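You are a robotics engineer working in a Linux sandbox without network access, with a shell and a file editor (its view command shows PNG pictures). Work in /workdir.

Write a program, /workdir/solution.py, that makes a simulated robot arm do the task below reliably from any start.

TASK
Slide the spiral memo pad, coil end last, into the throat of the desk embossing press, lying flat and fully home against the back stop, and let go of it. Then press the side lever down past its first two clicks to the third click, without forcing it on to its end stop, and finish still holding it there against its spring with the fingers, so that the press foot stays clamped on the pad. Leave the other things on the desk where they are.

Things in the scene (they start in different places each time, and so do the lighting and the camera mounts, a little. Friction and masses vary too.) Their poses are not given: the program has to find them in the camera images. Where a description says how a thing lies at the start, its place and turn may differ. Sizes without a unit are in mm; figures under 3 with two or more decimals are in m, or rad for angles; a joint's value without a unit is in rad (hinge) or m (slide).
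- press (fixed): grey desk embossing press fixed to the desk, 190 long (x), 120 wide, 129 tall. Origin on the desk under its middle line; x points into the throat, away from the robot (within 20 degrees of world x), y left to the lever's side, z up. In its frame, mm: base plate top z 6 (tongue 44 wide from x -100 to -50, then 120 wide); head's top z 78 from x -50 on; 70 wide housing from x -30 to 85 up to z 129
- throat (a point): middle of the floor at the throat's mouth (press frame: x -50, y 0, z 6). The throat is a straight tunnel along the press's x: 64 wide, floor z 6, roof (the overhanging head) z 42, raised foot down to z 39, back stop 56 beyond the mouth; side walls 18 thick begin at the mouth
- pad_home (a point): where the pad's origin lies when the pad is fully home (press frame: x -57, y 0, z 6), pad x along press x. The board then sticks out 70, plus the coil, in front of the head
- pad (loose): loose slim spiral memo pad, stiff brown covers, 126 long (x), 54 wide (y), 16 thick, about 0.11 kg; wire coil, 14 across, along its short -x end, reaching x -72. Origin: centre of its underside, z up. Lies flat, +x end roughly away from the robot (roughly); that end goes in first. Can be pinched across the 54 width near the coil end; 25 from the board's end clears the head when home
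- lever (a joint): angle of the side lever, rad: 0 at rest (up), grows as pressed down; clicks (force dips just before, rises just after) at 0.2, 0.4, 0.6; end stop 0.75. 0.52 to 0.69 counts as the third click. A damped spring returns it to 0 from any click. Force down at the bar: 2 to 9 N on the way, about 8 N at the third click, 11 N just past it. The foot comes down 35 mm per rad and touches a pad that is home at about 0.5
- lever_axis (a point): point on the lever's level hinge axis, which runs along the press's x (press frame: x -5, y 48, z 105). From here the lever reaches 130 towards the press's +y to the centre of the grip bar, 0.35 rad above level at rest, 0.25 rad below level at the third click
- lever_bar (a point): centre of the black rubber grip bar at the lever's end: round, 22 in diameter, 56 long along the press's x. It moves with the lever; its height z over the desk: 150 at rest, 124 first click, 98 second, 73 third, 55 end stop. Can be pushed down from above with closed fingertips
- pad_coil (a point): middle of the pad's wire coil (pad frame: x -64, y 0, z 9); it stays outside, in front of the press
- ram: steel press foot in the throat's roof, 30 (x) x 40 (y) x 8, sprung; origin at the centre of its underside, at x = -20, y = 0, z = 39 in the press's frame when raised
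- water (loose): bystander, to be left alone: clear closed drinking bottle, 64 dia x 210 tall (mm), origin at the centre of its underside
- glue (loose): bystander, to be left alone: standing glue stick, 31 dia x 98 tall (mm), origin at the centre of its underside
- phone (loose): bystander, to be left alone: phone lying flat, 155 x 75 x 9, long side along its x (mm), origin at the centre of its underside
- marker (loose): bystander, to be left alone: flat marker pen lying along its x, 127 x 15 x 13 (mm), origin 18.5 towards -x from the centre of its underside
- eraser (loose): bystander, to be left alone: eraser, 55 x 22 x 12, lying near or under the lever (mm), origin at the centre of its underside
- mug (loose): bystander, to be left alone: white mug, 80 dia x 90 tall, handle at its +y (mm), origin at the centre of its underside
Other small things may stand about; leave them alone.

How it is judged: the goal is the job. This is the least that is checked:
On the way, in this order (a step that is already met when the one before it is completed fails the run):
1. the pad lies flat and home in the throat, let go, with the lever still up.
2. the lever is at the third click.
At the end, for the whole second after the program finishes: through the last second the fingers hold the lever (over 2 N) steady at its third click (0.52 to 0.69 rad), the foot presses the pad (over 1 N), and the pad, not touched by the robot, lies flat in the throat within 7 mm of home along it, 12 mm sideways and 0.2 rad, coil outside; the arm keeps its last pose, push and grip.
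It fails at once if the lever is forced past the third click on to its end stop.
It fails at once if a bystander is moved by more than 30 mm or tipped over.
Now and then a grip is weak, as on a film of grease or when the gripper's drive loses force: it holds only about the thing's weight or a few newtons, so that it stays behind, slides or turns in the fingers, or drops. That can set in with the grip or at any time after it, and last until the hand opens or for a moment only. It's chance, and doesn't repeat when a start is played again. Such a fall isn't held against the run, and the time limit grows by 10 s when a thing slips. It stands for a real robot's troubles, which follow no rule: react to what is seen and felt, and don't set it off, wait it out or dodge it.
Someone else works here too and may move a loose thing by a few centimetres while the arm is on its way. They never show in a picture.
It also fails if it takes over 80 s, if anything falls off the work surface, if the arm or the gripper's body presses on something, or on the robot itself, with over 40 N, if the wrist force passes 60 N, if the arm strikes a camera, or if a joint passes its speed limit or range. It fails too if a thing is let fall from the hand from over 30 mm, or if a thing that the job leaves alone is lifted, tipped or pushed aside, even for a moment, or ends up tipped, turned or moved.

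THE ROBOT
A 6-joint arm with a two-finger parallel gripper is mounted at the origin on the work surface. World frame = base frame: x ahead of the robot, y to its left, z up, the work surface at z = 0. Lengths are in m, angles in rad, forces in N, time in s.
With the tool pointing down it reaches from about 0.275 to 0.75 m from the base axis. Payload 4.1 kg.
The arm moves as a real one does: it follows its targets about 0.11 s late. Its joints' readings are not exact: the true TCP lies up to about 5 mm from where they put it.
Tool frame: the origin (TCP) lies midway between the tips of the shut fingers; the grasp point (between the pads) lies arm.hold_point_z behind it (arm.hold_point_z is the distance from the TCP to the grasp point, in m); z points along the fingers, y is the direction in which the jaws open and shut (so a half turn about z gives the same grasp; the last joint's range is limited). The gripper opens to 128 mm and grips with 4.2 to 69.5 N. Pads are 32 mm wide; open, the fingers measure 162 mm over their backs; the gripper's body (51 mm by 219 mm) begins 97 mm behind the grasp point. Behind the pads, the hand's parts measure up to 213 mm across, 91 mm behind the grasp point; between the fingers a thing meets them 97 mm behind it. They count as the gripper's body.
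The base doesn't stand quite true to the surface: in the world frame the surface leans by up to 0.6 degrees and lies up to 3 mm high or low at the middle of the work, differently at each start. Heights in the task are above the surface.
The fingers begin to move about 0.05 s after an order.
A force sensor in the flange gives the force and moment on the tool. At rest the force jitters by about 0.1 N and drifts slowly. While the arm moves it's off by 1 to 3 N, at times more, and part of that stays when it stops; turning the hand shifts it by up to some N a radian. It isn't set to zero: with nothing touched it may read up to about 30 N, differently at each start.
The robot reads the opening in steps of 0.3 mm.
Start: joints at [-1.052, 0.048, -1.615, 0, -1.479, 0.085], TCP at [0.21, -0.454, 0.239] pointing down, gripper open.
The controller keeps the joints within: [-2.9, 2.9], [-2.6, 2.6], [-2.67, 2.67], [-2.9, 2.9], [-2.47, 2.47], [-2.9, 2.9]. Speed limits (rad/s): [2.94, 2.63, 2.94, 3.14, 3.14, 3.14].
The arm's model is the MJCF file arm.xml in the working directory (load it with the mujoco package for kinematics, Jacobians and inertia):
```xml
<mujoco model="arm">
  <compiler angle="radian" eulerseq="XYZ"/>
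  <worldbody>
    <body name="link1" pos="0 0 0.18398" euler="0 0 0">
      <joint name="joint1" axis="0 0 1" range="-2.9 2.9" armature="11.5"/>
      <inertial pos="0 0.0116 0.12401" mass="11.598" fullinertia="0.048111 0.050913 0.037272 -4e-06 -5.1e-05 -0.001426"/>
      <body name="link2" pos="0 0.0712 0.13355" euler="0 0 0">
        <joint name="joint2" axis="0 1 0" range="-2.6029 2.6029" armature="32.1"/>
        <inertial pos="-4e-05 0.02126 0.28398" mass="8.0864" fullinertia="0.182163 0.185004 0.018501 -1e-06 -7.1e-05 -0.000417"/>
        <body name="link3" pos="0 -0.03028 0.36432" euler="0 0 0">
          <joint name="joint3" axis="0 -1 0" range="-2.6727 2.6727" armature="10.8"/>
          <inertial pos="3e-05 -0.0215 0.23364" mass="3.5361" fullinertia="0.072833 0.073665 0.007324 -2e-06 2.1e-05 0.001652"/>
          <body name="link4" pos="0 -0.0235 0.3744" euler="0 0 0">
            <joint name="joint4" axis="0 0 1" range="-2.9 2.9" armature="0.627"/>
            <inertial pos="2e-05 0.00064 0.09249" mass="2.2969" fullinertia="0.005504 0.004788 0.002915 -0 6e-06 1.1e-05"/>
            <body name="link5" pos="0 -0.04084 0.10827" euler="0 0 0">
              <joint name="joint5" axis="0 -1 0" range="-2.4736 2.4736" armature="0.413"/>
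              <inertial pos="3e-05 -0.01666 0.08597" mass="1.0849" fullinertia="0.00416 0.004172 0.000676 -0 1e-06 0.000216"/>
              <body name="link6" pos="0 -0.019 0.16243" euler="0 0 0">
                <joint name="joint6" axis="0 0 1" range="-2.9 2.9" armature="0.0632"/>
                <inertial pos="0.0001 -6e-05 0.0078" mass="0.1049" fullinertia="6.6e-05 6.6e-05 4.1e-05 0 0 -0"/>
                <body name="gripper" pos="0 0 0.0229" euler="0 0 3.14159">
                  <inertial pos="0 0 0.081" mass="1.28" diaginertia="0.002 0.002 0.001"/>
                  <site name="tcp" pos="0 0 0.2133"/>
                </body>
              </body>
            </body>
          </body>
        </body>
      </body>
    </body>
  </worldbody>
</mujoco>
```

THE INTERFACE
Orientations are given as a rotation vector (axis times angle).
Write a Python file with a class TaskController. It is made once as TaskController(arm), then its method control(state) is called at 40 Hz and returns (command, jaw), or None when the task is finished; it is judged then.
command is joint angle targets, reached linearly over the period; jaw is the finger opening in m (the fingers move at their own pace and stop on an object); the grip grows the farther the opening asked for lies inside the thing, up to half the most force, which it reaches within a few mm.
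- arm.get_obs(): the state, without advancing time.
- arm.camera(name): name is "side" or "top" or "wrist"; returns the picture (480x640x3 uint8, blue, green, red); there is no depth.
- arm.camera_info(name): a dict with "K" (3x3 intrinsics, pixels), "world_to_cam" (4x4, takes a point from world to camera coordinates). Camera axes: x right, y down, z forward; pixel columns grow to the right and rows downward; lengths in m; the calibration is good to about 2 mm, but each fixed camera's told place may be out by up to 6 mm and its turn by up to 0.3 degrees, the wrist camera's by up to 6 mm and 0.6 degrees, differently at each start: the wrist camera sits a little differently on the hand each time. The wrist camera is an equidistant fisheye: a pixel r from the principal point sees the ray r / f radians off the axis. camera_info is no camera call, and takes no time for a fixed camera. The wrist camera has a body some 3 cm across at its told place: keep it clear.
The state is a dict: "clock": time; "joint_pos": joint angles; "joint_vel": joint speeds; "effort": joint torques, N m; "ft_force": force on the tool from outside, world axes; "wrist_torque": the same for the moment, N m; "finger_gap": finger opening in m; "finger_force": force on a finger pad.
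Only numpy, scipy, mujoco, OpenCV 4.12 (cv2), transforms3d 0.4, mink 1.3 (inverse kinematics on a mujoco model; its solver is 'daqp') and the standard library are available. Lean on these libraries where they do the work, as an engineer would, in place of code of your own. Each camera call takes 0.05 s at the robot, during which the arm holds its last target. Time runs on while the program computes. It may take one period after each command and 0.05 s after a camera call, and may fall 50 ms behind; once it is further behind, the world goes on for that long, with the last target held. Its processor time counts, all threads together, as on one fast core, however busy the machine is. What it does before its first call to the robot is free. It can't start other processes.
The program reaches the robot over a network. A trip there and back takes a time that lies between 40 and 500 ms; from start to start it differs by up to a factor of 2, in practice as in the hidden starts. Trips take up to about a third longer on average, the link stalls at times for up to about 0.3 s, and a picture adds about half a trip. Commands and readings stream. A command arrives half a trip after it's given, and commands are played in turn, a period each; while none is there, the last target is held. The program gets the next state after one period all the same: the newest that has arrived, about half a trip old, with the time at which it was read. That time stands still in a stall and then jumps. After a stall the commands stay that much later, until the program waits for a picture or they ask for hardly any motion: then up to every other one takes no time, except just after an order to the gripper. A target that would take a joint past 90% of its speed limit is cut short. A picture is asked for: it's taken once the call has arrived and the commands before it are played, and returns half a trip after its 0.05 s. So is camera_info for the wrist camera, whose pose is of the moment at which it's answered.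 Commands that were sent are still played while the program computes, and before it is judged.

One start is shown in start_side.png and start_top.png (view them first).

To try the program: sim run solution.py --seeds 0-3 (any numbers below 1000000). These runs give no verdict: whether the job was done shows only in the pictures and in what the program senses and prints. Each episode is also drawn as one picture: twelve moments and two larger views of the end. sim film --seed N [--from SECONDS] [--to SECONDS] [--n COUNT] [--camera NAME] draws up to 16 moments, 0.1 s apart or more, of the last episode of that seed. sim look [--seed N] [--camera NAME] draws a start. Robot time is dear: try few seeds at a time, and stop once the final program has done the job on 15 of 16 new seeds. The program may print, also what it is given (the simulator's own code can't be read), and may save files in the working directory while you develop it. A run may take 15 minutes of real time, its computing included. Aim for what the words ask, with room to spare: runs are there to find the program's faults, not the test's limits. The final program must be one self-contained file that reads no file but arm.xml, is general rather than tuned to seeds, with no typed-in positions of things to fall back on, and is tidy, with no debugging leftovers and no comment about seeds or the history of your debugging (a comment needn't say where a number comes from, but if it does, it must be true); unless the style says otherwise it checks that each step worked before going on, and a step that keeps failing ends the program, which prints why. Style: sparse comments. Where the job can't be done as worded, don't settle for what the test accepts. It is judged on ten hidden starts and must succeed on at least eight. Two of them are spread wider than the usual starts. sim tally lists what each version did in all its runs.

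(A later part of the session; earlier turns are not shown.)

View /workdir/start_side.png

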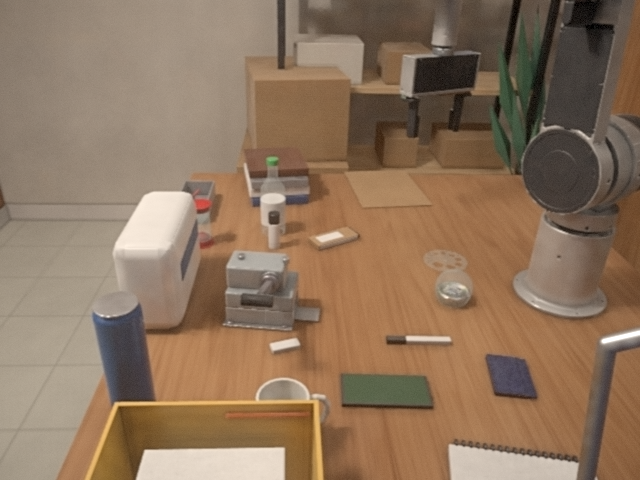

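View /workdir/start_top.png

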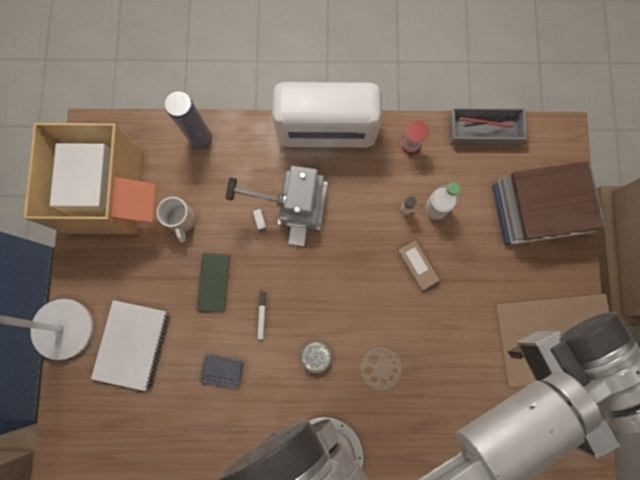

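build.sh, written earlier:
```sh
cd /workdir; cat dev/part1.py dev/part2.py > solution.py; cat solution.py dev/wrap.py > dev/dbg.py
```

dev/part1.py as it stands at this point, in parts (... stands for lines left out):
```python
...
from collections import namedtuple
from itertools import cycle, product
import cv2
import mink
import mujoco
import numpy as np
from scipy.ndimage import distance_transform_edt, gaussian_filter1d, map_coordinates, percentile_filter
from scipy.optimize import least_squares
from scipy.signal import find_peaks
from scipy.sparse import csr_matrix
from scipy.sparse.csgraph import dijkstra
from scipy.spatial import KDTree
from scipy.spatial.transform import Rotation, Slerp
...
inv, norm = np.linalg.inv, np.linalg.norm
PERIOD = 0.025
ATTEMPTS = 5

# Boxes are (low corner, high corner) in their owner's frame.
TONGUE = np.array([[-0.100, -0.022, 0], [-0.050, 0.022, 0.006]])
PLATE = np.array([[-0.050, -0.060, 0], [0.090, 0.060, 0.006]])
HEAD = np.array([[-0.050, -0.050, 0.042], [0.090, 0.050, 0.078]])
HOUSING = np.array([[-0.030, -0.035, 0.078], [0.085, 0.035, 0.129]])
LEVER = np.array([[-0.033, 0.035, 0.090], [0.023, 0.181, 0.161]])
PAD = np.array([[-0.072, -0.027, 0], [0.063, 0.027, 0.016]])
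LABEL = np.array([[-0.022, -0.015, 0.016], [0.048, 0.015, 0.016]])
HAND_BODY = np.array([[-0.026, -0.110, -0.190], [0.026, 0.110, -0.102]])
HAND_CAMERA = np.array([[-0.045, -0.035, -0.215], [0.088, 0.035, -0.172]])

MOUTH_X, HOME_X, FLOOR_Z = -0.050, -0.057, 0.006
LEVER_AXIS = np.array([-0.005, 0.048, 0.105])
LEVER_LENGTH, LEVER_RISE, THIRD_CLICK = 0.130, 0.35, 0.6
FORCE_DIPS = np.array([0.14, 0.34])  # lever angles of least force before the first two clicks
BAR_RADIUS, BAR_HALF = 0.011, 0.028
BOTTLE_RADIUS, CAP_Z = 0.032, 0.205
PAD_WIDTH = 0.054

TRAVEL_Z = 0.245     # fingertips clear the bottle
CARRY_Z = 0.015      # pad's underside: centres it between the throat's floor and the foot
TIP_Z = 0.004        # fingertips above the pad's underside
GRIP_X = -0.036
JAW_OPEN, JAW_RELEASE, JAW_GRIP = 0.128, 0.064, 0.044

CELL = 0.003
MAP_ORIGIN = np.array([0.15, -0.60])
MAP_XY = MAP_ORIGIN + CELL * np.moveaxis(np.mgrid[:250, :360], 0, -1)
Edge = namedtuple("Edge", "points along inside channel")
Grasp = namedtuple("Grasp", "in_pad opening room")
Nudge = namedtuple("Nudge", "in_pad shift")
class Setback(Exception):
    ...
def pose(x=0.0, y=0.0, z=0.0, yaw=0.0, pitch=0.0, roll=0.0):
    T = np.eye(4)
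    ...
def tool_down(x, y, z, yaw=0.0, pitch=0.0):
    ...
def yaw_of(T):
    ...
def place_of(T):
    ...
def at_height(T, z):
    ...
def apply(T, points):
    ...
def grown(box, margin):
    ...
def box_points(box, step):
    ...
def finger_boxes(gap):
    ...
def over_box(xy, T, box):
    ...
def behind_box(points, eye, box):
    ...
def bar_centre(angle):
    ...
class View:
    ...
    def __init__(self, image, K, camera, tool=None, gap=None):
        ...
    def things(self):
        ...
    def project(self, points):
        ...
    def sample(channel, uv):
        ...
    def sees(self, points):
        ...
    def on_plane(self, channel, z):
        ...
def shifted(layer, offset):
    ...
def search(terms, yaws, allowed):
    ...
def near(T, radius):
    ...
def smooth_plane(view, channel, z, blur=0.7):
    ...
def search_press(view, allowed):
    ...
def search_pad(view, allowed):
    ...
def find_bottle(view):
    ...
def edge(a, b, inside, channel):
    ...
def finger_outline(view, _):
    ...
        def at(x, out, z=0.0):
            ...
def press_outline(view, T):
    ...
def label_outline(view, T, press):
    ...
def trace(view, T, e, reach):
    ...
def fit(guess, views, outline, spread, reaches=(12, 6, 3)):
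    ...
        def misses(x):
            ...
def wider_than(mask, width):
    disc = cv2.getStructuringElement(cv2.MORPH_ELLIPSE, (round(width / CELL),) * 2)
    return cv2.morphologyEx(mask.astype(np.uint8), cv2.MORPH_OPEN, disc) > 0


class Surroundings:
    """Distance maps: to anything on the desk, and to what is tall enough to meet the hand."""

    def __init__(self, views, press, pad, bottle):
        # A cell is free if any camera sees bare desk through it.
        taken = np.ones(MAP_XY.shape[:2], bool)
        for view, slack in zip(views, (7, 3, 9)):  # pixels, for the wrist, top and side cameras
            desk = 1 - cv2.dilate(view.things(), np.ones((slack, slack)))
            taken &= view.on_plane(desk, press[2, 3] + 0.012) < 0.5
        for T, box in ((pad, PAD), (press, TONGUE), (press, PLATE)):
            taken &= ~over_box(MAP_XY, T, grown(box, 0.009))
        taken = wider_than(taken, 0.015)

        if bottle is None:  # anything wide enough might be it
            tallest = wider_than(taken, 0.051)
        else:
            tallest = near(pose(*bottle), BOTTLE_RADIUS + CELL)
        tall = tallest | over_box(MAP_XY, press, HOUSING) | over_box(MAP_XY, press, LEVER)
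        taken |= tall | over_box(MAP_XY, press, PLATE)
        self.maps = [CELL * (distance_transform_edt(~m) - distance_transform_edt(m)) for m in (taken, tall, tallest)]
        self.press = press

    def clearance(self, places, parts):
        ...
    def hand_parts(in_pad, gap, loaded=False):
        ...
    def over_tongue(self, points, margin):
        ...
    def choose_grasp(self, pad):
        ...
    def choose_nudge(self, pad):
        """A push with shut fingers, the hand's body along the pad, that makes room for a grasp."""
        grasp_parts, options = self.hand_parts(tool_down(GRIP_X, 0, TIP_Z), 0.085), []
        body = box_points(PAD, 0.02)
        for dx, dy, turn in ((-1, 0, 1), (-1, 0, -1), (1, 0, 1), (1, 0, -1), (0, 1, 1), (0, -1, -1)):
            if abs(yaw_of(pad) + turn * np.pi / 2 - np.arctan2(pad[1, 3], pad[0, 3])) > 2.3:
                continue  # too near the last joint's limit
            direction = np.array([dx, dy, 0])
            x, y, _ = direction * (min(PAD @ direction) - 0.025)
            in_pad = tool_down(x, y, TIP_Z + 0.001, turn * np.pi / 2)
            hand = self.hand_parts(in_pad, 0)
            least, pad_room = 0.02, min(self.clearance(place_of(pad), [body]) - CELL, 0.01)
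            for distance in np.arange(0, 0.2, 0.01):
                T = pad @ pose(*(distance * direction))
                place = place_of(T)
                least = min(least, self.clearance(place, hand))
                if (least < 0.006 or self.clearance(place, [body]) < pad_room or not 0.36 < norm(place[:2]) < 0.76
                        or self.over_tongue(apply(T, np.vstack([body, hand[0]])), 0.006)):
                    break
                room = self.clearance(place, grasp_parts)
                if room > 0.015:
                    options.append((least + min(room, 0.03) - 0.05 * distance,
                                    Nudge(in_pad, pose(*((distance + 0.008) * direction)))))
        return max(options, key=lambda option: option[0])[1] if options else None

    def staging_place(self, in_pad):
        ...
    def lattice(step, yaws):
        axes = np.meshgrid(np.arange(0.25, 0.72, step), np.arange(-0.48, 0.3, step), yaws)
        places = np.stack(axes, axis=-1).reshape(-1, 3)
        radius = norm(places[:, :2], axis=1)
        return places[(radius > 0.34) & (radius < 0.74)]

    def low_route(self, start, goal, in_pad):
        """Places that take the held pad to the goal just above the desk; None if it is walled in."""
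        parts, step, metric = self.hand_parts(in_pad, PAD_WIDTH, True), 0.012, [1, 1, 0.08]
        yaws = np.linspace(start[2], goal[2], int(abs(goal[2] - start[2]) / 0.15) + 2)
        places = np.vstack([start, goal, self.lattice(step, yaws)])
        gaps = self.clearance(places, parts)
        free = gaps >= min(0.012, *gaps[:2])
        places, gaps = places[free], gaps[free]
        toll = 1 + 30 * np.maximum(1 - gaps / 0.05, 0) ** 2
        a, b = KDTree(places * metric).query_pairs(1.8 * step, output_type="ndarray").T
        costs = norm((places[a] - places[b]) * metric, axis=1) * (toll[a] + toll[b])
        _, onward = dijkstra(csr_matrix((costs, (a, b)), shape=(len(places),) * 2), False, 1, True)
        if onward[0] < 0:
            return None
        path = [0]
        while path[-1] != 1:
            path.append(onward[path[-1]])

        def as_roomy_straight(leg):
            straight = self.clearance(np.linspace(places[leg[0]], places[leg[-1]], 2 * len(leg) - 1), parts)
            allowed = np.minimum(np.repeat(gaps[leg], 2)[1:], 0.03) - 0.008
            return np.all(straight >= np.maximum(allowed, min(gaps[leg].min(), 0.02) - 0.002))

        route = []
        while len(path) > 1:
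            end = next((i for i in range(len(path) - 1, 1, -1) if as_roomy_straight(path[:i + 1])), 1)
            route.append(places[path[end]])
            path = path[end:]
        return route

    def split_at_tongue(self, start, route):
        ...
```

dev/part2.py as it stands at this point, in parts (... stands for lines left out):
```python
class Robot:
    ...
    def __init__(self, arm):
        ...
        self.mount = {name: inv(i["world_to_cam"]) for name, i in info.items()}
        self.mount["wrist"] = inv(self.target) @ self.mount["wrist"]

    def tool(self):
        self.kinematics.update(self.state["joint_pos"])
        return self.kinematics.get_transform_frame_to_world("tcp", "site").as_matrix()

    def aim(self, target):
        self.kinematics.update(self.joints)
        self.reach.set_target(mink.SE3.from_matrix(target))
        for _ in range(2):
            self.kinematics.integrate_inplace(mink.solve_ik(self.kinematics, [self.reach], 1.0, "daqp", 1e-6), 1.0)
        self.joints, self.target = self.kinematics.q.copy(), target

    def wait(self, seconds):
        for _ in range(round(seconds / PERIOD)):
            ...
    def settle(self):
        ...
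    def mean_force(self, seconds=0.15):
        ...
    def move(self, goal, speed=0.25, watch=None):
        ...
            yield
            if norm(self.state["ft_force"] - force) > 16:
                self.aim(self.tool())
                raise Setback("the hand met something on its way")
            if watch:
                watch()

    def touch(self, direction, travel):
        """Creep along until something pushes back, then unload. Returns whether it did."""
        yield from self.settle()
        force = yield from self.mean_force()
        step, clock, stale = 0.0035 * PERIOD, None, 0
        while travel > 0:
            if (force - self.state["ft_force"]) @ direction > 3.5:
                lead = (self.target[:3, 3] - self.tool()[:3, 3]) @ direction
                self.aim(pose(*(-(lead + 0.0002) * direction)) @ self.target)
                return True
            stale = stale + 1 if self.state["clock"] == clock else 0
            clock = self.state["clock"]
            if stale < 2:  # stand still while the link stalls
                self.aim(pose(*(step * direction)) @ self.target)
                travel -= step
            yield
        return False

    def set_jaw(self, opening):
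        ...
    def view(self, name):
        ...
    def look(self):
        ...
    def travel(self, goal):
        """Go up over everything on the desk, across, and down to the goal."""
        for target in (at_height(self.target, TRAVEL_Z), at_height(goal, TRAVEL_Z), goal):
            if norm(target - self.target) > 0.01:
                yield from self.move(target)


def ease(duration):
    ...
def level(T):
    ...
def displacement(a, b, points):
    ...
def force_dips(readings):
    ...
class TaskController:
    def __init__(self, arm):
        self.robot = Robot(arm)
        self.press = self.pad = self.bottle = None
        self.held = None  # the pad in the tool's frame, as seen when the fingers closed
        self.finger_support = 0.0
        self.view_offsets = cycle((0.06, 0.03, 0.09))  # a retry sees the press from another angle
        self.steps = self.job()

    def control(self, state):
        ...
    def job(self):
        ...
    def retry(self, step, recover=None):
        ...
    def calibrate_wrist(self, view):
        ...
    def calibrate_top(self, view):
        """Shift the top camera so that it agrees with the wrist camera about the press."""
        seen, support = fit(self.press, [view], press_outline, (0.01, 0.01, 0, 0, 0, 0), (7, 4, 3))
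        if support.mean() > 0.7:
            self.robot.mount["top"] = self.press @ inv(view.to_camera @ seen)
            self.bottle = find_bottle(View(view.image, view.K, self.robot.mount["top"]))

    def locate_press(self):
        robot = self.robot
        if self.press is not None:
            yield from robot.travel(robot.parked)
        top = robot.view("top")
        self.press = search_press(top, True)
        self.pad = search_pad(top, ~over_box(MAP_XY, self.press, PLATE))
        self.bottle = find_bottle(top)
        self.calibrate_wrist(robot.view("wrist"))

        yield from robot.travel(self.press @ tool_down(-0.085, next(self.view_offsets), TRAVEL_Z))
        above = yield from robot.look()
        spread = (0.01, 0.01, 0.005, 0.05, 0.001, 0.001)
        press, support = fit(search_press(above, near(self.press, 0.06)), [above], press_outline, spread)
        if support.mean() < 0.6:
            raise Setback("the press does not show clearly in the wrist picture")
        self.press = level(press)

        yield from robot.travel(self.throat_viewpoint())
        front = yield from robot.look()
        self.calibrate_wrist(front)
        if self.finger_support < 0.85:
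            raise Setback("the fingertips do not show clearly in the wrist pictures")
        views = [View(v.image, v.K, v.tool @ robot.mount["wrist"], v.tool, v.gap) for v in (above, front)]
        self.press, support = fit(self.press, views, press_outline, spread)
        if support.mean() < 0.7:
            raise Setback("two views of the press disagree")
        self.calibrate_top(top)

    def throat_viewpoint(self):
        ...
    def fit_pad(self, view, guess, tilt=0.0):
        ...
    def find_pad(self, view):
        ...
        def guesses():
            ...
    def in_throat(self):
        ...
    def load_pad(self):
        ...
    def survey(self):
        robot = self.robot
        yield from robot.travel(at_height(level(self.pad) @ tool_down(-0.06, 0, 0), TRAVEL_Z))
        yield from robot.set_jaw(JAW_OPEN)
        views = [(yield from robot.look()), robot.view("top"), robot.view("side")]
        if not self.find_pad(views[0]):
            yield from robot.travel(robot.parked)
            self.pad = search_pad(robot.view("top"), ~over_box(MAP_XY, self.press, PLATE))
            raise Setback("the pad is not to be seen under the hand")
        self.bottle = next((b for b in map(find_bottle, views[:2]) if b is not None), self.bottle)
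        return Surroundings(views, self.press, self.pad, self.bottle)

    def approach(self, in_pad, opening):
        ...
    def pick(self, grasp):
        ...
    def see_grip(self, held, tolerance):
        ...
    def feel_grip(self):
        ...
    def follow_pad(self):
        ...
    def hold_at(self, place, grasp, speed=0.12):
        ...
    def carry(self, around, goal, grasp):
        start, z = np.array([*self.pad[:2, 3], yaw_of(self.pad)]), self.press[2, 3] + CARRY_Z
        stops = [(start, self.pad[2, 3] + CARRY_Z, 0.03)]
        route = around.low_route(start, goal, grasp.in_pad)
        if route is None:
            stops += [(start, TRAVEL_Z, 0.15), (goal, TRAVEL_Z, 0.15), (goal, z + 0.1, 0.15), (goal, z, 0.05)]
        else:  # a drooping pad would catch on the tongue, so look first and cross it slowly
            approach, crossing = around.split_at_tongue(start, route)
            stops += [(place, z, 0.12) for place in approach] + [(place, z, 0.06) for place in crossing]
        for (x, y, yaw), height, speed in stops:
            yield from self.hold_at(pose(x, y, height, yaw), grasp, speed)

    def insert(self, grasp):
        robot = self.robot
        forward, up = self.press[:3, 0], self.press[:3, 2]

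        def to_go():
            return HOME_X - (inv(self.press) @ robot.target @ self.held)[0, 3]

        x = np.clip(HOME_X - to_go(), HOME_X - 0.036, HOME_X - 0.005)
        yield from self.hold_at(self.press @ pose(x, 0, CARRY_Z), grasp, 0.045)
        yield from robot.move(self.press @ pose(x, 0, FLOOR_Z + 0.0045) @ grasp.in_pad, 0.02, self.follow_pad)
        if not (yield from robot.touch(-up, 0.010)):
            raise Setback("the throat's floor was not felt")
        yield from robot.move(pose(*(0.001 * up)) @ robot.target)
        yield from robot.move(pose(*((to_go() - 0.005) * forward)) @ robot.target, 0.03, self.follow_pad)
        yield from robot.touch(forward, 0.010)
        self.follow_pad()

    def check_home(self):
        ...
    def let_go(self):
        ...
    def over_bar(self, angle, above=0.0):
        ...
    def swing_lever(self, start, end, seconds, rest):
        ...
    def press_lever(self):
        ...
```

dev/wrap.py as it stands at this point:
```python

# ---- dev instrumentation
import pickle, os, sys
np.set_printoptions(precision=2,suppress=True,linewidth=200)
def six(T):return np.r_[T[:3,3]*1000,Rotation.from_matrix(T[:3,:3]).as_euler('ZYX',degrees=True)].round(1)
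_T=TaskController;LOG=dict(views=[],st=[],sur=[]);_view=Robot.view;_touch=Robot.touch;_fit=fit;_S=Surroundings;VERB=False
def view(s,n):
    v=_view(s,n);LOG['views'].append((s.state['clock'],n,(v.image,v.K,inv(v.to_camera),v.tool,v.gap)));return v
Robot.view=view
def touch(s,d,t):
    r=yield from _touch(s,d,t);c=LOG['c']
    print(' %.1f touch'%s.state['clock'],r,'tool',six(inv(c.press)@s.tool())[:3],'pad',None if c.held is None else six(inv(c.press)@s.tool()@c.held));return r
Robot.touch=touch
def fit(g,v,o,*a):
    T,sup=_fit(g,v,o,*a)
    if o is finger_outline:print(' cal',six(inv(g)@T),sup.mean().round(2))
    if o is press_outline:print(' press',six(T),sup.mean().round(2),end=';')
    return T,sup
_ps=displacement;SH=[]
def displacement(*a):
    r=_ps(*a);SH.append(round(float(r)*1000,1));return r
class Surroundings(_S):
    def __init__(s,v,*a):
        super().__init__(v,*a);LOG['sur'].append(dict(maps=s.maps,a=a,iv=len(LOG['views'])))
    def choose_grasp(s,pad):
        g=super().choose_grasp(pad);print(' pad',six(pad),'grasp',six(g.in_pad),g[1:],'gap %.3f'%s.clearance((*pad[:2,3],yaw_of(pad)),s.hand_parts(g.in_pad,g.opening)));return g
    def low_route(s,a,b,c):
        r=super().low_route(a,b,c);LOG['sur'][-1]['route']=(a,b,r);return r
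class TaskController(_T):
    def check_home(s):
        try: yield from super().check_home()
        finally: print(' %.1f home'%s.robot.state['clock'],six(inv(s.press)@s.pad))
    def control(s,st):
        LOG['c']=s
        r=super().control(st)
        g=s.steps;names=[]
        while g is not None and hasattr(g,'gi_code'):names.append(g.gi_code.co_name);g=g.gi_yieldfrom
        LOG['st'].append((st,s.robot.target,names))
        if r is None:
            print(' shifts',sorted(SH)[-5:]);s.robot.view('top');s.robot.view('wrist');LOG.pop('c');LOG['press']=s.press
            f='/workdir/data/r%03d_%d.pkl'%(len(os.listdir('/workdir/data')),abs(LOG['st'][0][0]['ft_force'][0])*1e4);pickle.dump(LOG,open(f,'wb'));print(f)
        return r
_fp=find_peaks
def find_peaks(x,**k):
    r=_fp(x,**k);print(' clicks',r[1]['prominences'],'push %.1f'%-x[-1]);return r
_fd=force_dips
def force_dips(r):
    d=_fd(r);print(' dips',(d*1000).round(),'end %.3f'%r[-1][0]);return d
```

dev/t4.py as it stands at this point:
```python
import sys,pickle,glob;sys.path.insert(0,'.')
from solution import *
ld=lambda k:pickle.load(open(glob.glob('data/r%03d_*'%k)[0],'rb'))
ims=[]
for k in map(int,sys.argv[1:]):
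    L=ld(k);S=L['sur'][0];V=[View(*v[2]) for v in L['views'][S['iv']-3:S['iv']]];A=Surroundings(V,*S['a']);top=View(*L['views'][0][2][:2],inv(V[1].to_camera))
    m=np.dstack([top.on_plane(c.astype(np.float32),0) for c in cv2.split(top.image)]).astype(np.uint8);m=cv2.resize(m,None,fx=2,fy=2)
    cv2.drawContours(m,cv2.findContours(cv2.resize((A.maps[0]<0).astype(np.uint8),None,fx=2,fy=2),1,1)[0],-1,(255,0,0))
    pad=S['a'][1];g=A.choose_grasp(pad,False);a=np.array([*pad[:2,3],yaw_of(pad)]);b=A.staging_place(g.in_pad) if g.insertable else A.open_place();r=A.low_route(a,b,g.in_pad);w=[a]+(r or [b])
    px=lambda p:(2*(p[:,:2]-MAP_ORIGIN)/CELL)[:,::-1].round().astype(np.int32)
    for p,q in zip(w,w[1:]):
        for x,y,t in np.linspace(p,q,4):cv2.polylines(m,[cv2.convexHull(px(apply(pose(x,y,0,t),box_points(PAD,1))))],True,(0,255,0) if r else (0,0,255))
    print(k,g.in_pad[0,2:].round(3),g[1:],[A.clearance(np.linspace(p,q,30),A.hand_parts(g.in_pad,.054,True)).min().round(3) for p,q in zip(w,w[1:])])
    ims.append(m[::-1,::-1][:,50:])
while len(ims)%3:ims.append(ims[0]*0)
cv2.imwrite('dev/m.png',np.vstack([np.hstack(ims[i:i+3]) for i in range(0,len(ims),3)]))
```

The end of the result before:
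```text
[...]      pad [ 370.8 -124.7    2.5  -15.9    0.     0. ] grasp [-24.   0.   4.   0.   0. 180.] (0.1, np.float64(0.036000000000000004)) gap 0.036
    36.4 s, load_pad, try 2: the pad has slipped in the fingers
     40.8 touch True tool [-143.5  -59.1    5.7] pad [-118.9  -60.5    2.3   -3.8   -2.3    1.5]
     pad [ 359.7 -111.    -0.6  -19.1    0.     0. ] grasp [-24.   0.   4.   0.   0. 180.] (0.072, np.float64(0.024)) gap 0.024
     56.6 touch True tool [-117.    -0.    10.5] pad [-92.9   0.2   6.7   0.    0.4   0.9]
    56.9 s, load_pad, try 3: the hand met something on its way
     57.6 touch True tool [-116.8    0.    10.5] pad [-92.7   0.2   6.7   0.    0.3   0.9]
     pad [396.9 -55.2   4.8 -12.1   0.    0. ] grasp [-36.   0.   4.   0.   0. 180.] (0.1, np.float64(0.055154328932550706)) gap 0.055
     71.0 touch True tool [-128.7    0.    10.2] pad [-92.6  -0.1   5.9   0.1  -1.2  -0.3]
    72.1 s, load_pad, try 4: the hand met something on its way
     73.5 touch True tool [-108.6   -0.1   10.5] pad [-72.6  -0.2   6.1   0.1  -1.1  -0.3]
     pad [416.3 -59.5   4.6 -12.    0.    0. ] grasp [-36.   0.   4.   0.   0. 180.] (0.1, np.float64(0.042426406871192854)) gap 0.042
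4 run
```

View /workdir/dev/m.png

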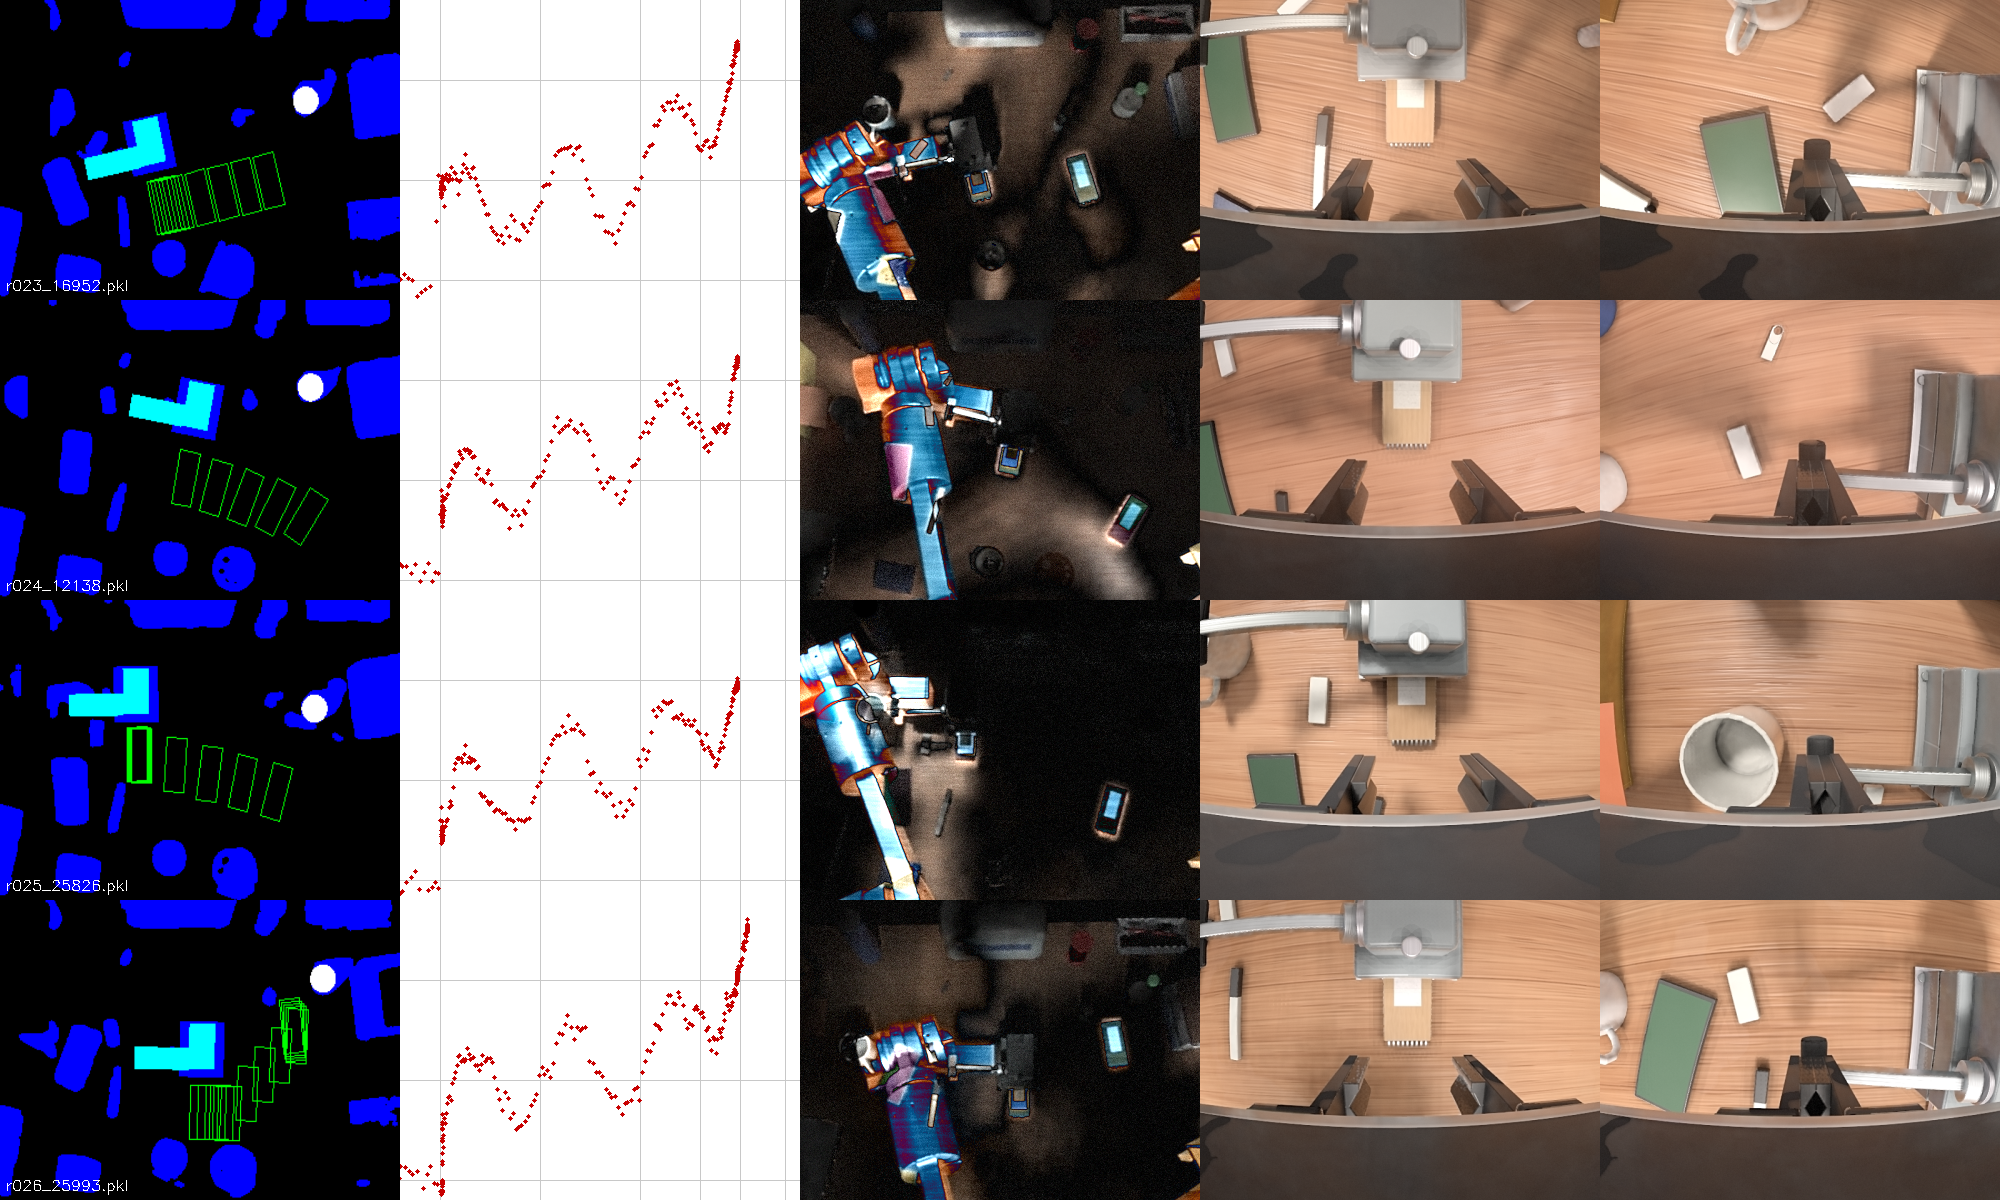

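```bash
cd /workdir; a=$(sim film --seed 38 --from 24 --to 37.4 --n 16 --camera top|awk '{print $2}'); b=$(sim film --seed 38 --from 26 --to 37.4 --n 8 --camera wrist|awk '{print $2}'); python -c "
import cv2,numpy as np
a,b=cv2.imread('$a'),cv2.imread('$b');cv2.imwrite('dev/m.png',np.vstack([a,cv2.resize(b,(a.shape[1],b.shape[0]*a.shape[1]//b.shape[1]))]))
import pickle,glob
np.set_printoptions(precision=1,suppress=True)
for f in sorted(glob.glob('data/r0*'))[6:]:
    S=pickle.load(open(f,'rb'))['st'];a=S[0];b=next(s for s in S if 'look' in s[2]);i=[id(s) for s in S].index(id(b));b=S[i+8]
    print(a[0]['ft_force'],'world',b[0]['ft_force']-a[0]['ft_force'],'tool',b[0]['ft_force']@b[1][:3,:3]-a[0]['ft_force']@a[1][:3,:3],b[0]['joint_pos'])
"
```

View /workdir/dev/m.png

```text
[-4.4  3.2 -3.9] world [1.2 0.3 0.6] tool [ 0.8 -5.4 -0.6] [-0.  -0.2 -1.8  0.  -1.5  0.2]
[-2.7  8.   1. ] world [-3.4 -0.8  0.1] tool [ 1.8 -5.8 -0.1] [-0.   0.4 -1.2  0.  -1.6  0. ]
[ 3.5 -0.8  3.6] world [2.2 1.  0.3] tool [ 3.5  2.4 -0.3] [ 0.3 -0.1 -1.8  0.  -1.5  0.3]
[7.3 1.8 0.4] world [0.3 1.1 0.1] tool [ 6.4  5.4 -0.1] [ 0.3  0.1 -1.5  0.  -1.5  0.2]
[2.8 0.1 0.6] world [-1.5  0.3 -0.3] tool [0.3 2.2 0.3] [ 0.2  0.2 -1.5  0.  -1.5  0.1]
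[ 4.   2.6 -1.5] world [-0.1  0.9  0.3] tool [ 5.2  2.2 -0.3] [ 0.2  0.3 -1.4  0.  -1.5 -0. ]
[-0.3 -2.3 -8.5] world [0.6 2.2 1.1] tool [-1.7 -1.1 -1.1] [ 0.3  0.2 -1.4  0.  -1.5  0.3]
[ 1.6 -5.2  0.5] world [-1.6  0.9  0.3] tool [-4.8  3.6 -0.3] [ 0.4  0.2 -1.4  0.  -1.5  0.5]
[-7.1  7.2 -2.3] world [-1.5 -0.2 -0.3] tool [ 0.4 -9.8  0.3] [ 0.2  0.2 -1.4  0.  -1.5  0.3]
[ 3.2  6.1 -3.3] world [3.  2.9 0.3] tool [ 9.1 -4.3 -0.3] [ 0.4  0.2 -1.5  0.  -1.5  0.5]
[  6.5 -10.7  -2.7] world [-2.1 -2.6  0.1] tool [-9.  14.9 -0.1] [ 0.1 -0.1 -1.7  0.  -1.5  0.1]
[ 7.3 -8.7 -4.2] world [1.1 1.2 0.7] tool [-1.   8.2 -0.7] [ 0.2  0.1 -1.5  0.  -1.5  0.4]
[ 3.2  6.1 -3.3] world [2.5 2.8 0.6] tool [ 8.6 -4.1 -0.6] [ 0.4  0.2 -1.5  0.  -1.5  0.5]
[ 1.6 -5.2  0.5] world [-1.7  0.8  0.7] tool [-4.9  3.7 -0.7] [ 0.4  0.2 -1.4  0.  -1.5  0.5]
[ 6.3 -5.  -1. ] world [ 0.1  0.6 -0. ] tool [-0.3  7.3  0. ] [ 0.1 -0.2 -1.8  0.  -1.5  0.2]
[ 1.7 -0.1  7.8] world [-1.4  2.1 -0.3] tool [ 0.1 -0.4  0.3] [ 0.4 -0.1 -1.8  0.  -1.5  0.1]
[ 1.2 -4.7  5.2] world [-0.1  1.   0.2] tool [-3.   2.6 -0.2] [ 0.1  0.1 -1.5  0.  -1.5  0.3]
[2.6 1.8 3.9] world [-2.8 -1.5 -0.3] tool [0.3 2.8 0.3] [ 0.4  0.3 -1.3  0.  -1.5  0.4]
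[ 2.6 -0.5 -5.9] world [ 1.5 -2.1 -0. ] tool [2.6 4.7 0. ] [ 0.1 -0.2 -1.8  0.  -1.5  0.1]
```

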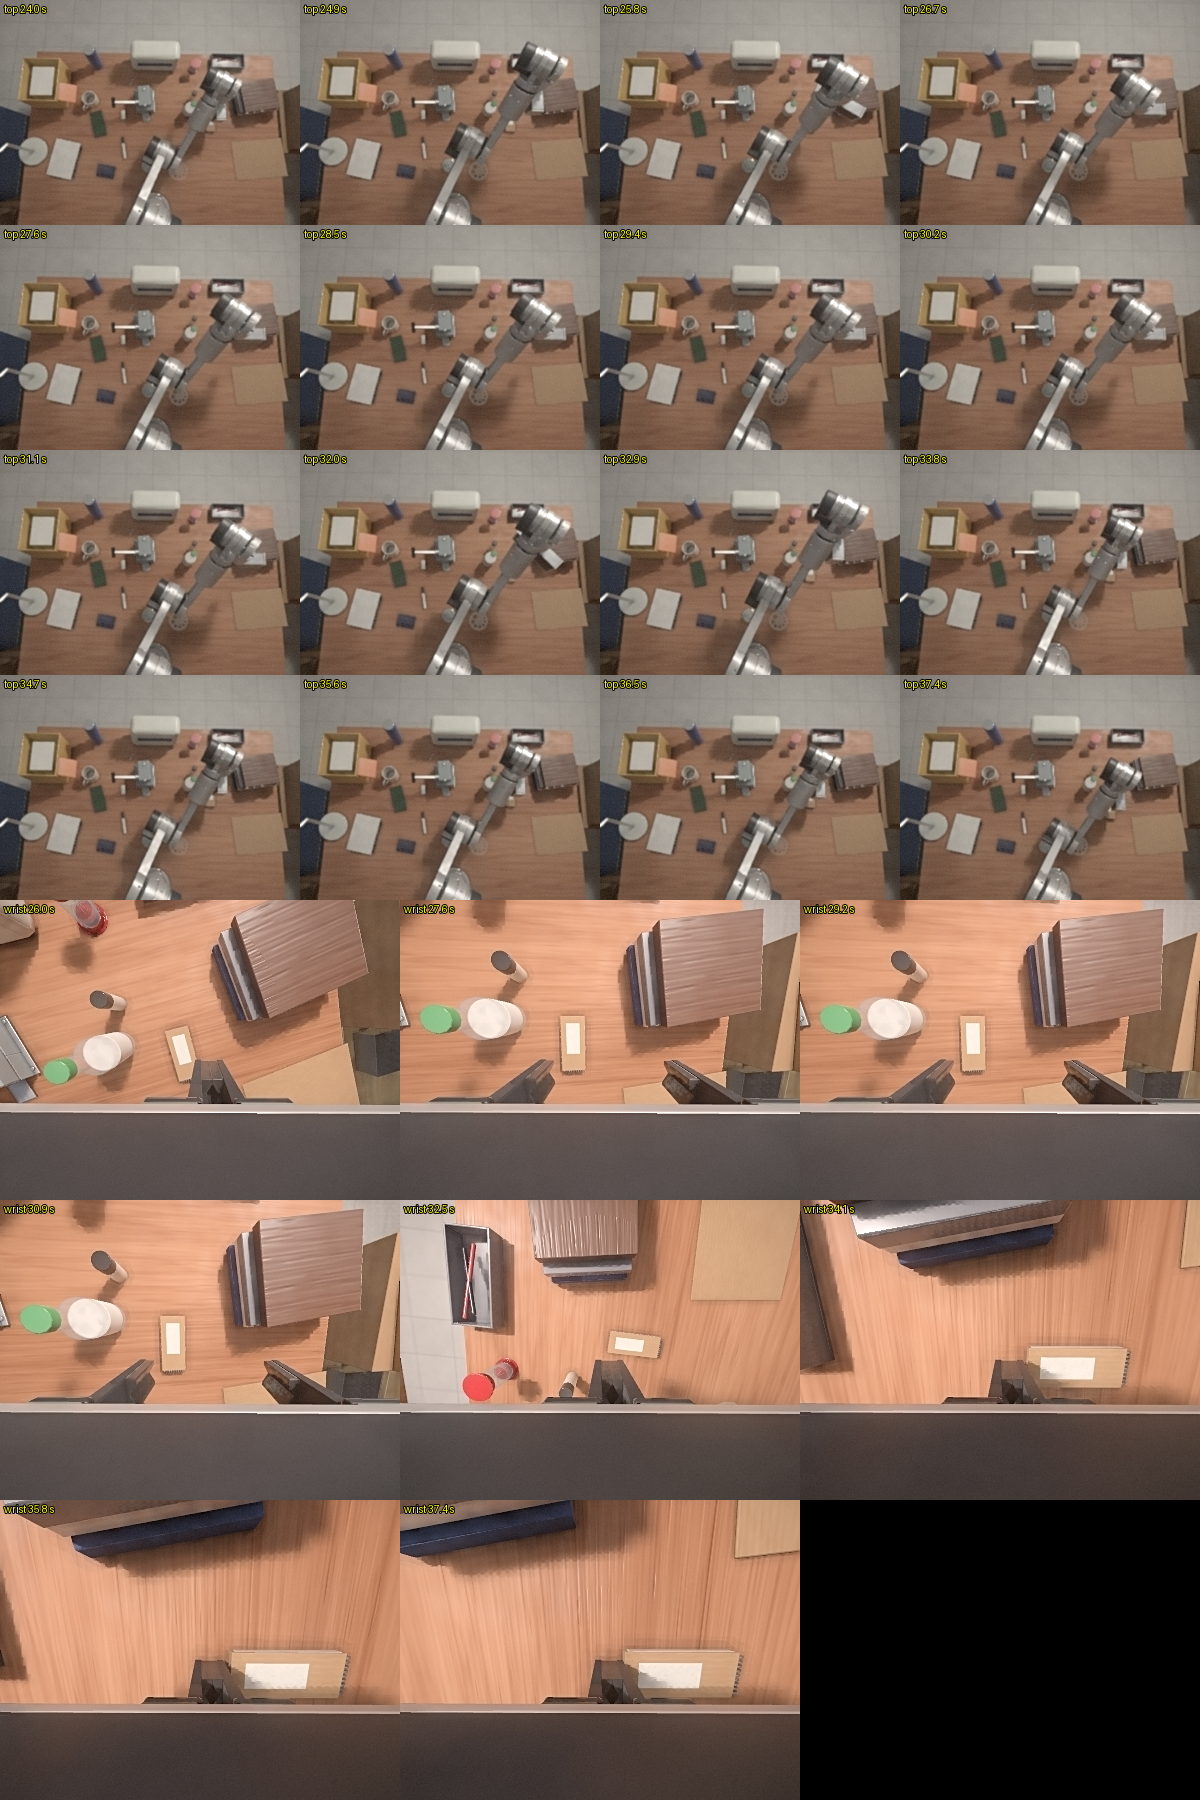

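```bash
cd /workdir; python - <<'E'
def rep(s,a,b):
    assert s.count(a)==1,a
    return s.replace(a,b)
s=open('dev/part1.py').read()
s=rep(s,"TRAVEL_Z = 0.245 ","SHOULDER = np.array([0, 0, 0.3175])\nWRIST_TO_TCP = 0.3986\nMAX_STRETCH = 0.832  # shoulder to wrist, with the elbow still bent\nREACH = 0.75\n\nTRAVEL_Z = 0.245 ")
s=rep(s,"PAD = np.array([[-0.072","LANE = np.array([[-0.200, -0.036, 0], [-0.050, 0.036, 0]])  # the pad's way into the throat\nPAD = np.array([[-0.072")
s=rep(s,'''                if (least < 0.006 or self.clearance(place, [body]) < pad_room or not 0.36 < norm(place[:2]) < 0.76
''','''                radii = norm(apply(T, [in_pad[:3, 3], (GRIP_X, 0, 0)])[:, :2], axis=1)
                if (least < 0.006 or self.clearance(place, [body]) < pad_room or radii.min() < 0.33 or radii.max() > REACH
''')
s=rep(s,"(radius < 0.74)","(radius < REACH)")
s=rep(s,"        free = gaps >= min(0.012, *gaps[:2])\n","        free = gaps >= np.clip(gaps[:2].min(), 0.004, 0.012)\n        free[:2] = True\n")
s=rep(s,"np.maximum(allowed, min(gaps[leg].min(), 0.02) - 0.002))","np.maximum(allowed, np.clip(gaps[leg].min() - 0.002, CELL, 0.018)))")
s=rep(s,'''    def __init__(self, views, press, pad, bottle):
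        # A cell is free if any camera sees bare desk through it.
        taken = np.ones(MAP_XY.shape[:2], bool)
        for view, slack in zip(views, (7, 3, 9)):  # pixels, for the wrist, top and side cameras
            desk = 1 - cv2.dilate(view.things(), np.ones((slack, slack)))
            taken &= view.on_plane(desk, press[2, 3] + 0.012) < 0.5
        for T, box in ((pad, PAD), (press, TONGUE), (press, PLATE)):
''','''    def __init__(self, views, press, pad, bottle):
        wrist, top, side, overview = views
        z = press[2, 3] + 0.012

        def bare(view, slack_pixels):
            return view.on_plane(1 - cv2.dilate(view.things(), np.ones((slack_pixels,) * 2)), z) > 0.5

        # A cell is free if a camera sees bare desk through it. The older overview fills in what the arm hides.
        unseen = wrist.on_plane(wrist.open, z) < 0.5
        taken = ~(bare(wrist, 7) | bare(top, 3) | bare(side, 9) | (unseen & bare(overview, 7)))
        for T, box in ((pad, PAD), (press, LANE), (press, PLATE)):
''')
open('dev/part1.py','w').write(s)

s=open('dev/part2.py').read()
s=rep(s,'''    def aim(self, target):
''','''    def aim(self, target):
        if norm(apply(target, (0, 0, -WRIST_TO_TCP)) - SHOULDER) > MAX_STRETCH:
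            raise Setback("the place is out of reach")
''')
s=rep(s,'''    def touch(self, direction, travel):
        """Creep along until something pushes back, then unload. Returns whether it did."""''','''    def touch(self, direction, travel, back_off=0.0002):
        """Creep along until something pushes back, then back off. Returns whether it did."""''')
s=rep(s,'''(lead + 0.0002) * direction)) @ self.target)
''','''(lead + back_off) * direction)) @ self.target)
                yield from self.wait(0.45)
''')
s=rep(s,'''robot.touch(-up, 0.010)):''','''robot.touch(-up, 0.010, back_off=0.002)):''')
s=rep(s,'''        yield from robot.move(pose(*(0.001 * up)) @ robot.target)
''','')
s=rep(s,'''        yield from robot.touch(forward, 0.010)
''','''        yield from robot.touch(forward, 0.010)  # whether it went home is checked after letting go
''')
s=rep(s,'''        for target in (at_height(self.target, TRAVEL_Z), at_height(goal, TRAVEL_Z), goal):
''','''        def overhead(T):
            inward = T[:2, 3] * min(REACH / norm(T[:2, 3]) - 1, 0)
            return at_height(pose(*inward) @ T, TRAVEL_Z)

        for target in (overhead(self.target), overhead(goal), goal):
''')
s=rep(s,'''            self.bottle = find_bottle(View(view.image, view.K, self.robot.mount["top"]))
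''','''        self.overview = View(view.image, view.K, self.robot.mount["top"])
        self.bottle = find_bottle(self.overview)
''')
s=rep(s,"self.press = self.pad = self.bottle = None","self.press = self.pad = self.bottle = self.overview = None")
s=rep(s,"Surroundings(views, ","Surroundings(views + [self.overview], ")
s=rep(s,'''        robot = self.robot
        yield from robot.travel(at_height(level(self.pad)''','''        robot = self.robot
        yield from robot.travel(at_height(level(self.pad)''')
s=rep(s,"np.array([*self.pad[:2, 3], yaw_of(self.pad)])","place_of(self.pad)")
open('dev/part2.py','w').write(s)
s=open('dev/wrap.py').read()
s=rep(s,"def touch(s,d,t):\n    r=yield from _touch(s,d,t)","def touch(s,d,t,**k):\n    r=yield from _touch(s,d,t,**k)")
s=rep(s,"g[1:],","g[1],'bottle',LOG['c'].bottle,")
s=rep(s,"        r=super().control(st)\n","        r=super().control(st) if st['clock']<78 else None\n")
s=rep(s,"LOG['sur'][-1]['route']=(a,b,r);","LOG['sur'][-1]['route']=(a,b,r);print(' route',r and len(r));")
s=rep(s,"    def low_route","    def choose_nudge(s,p):\n        n=super().choose_nudge(p);print(' nudge',n and (six(n[0]),six(n[1])));return n\n    def low_route")
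open('dev/wrap.py','w').write(s)
s=open('dev/t4.py').read()
s=rep(s,"S=L['sur'][0];","S=L['sur'][j];").replace("for k in map(int,sys.argv[1:]):","for k,j in [map(int,a.split(':')) for a in sys.argv[1:]]:")
s=rep(s,"A=Surroundings(V,*S['a']);top=View(*L['views'][0][2][:2],inv(V[1].to_camera))","top=View(*L['views'][0][2][:2],inv(V[1].to_camera));A=Surroundings(V+[top],*S['a'])")
s=s.replace("pad,False","pad").replace(" if g.insertable else A.open_place()","")
open('dev/t4.py','w').write(s)
E
sh dev/build.sh; sim run dev/dbg.py --seeds 102,38,18 | grep -v drawn
```

```text
seed 102: ran (58.28 s, 2.12 s of it while the program computed)
  peaks (forces smoothed over 0.04 s; joint_speed as a share of its limit): {'wrist_N': 15.85, 'joint_speed': 0.52}; upsets: ['pad was moved 26 mm at 5.7 s']
  printed:
     cal [ 2.3  1.   4.7 -0.1 -0.   0. ] 1.0
     press [483.9 -92.9  -4.   -4.8   0.7  -0.5] 0.98; cal [ 0.  -0.1 -0.1  0.  -0.   0. ] 1.0
     press [484.3 -92.   -2.4  -4.8   0.5   0.3] 0.98; press [489.7 -83.5  -2.4  -4.8   0.5   0.3] 1.0; pad [ 487.1 -221.4   -3.    -6.4    0.     0. ] grasp [-46.    0.    7.6   0.  -14.9 180. ] 0.1 bottle [ 0.67 -0.33] gap -0.003
     nudge (array([ 88.,  -0.,   5.,  90.,   0., 180.]), array([-88.,   0.,   0.,   0.,   0.,   0.]))
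     pad [ 402.7 -212.2   -3.3   -6.3    0.     0. ] grasp [-36.   0.   4.   0.   0. 180.] 0.1 bottle [ 0.67 -0.33] gap 0.042
     route None
     41.2 touch True tool [-129.3   -0.    10.3] pad [-93.4   0.5   6.2   0.1   0.8   1.1]
     44.4 touch True tool [-94.7   0.   11.2] pad [-58.8   0.5   7.1   0.1   0.8   1.1]
     47.3 home [-59.   -1.    4.3   0.   -0.5  -0.3]
     clicks [4.42 4.33 2.1 ] push 11.3
     dips [140. 346. 542.] end 0.594
    Done: the pad is home and the lever is held at its third click
     shifts [1.0, 1.1, 1.1, 1.9, 2.4]
    /workdir/data/r028_62688.pkl
seed 38: ran (57.04 s, 2.12 s of it while the program computed)
  peaks (forces smoothed over 0.04 s; joint_speed as a share of its limit): {'wrist_N': 12.31, 'joint_speed': 0.52}; upsets: ['pad was moved 34 mm at 8.5 s']
  printed:
     cal [-3.4  2.6 -2.   0.3 -0.   0. ] 1.0
     press [610.9  51.1  -2.7   5.9   0.7  -1.1] 0.98; cal [-0. -0.  0.  0. -0.  0.] 1.0
     press [611.7  51.5  -0.2   5.7   0.2  -0.4] 0.98; press [614.7  58.7  -0.3   5.7   0.2  -0.4] 0.89; pad [ 627.1 -345.8    2.9   -1.9    0.     0. ] grasp [-36.   0.   4.   0.   0. 180.] 0.1 bottle [ 0.58 -0.21] gap -0.008
     nudge (array([-97.,  -0.,   5., -90.,   0., 180.]), array([78.,  0.,  0.,  0.,  0.,  0.]))
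     pad [ 695.3 -347.3    3.8   -1.8    0.     0. ] grasp [-36.   0.   4.   0.   0. 180.] 0.085 bottle [ 0.58 -0.21] gap 0.030
     route None
     40.4 touch True tool [-129.4   -0.1   10.3] pad [-93.2   0.1   6.7   0.    0.3   0.1]
     43.7 touch True tool [-94.4   0.   10.9] pad [-58.2   0.2   7.3   0.    0.2   0.1]
     46.4 home [-58.5  -0.6   4.7  -0.3  -0.2   0.4]
     clicks [4.21 3.7  2.37] push 12.3
     dips [139. 339. 523.] end 0.592
    Done: the pad is home and the lever is held at its third click
     shifts [0.6, 0.9, 1.0, 1.1, 1.1]
    /workdir/data/r027_73429.pkl
seed 18: ran (60.79 s, 2.13 s of it while the program computed)
  peaks (forces smoothed over 0.04 s; joint_speed as a share of its limit): {'wrist_N': 12.72, 'joint_speed': 0.57}; upsets: ['pad was moved 35 mm at 6.2 s']
  printed:
     cal [-4.   2.3 -4.4  0.4 -0.  -0. ] 1.0
     press [487.4 -74.   -1.5 -12.1   0.   -0.8] 0.98; cal [-0.   0.  -0.1 -0.  -0.   0. ] 1.0
     press [488.1 -73.7   0.2 -12.1  -0.3  -0.2] 0.91; press [487.3 -66.8   0.1 -12.1  -0.3  -0.2] 1.0; pad [ 465.9 -192.4   -0.8  -11.7    0.     0. ] grasp [-46.    0.    7.6   0.  -14.9 180. ] 0.064 bottle [ 0.63 -0.34] gap 0.012
     route None
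    16.7 s, load_pad, try 1: the pad has slipped in the fingers
     21.1 touch True tool [ -41.7 -119.5   11.4] pad [   5.  -118.9    2.     0.5   -1.6    0.8]
     pad [ 466.4 -191.8    0.   -11.8    0.     0. ] grasp [-46.    0.    7.6   0.  -14.9 180. ] 0.064 bottle [ 0.63 -0.34] gap 0.011
     route None
     43.5 touch True tool [-139.1   -0.3   15.9] pad [-92.4  -0.1   7.3   0.1  -1.7   0.4]
     47.2 touch True tool [-103.5   -0.    16.3] pad [-56.9   0.    7.7   0.   -1.7   0.5]
     49.8 home [-57.9  -0.8   5.7  -0.3   0.3   0.2]
     clicks [5.35 3.98 3.06] push 13.0
     dips [130. 334. 510.] end 0.594
    Done: the pad is home and the lever is held at its third click
     shifts [1.8, 2.0, 2.3, 2.4, 4.8]
    /workdir/data/r029_33879.pkl
3 run
```

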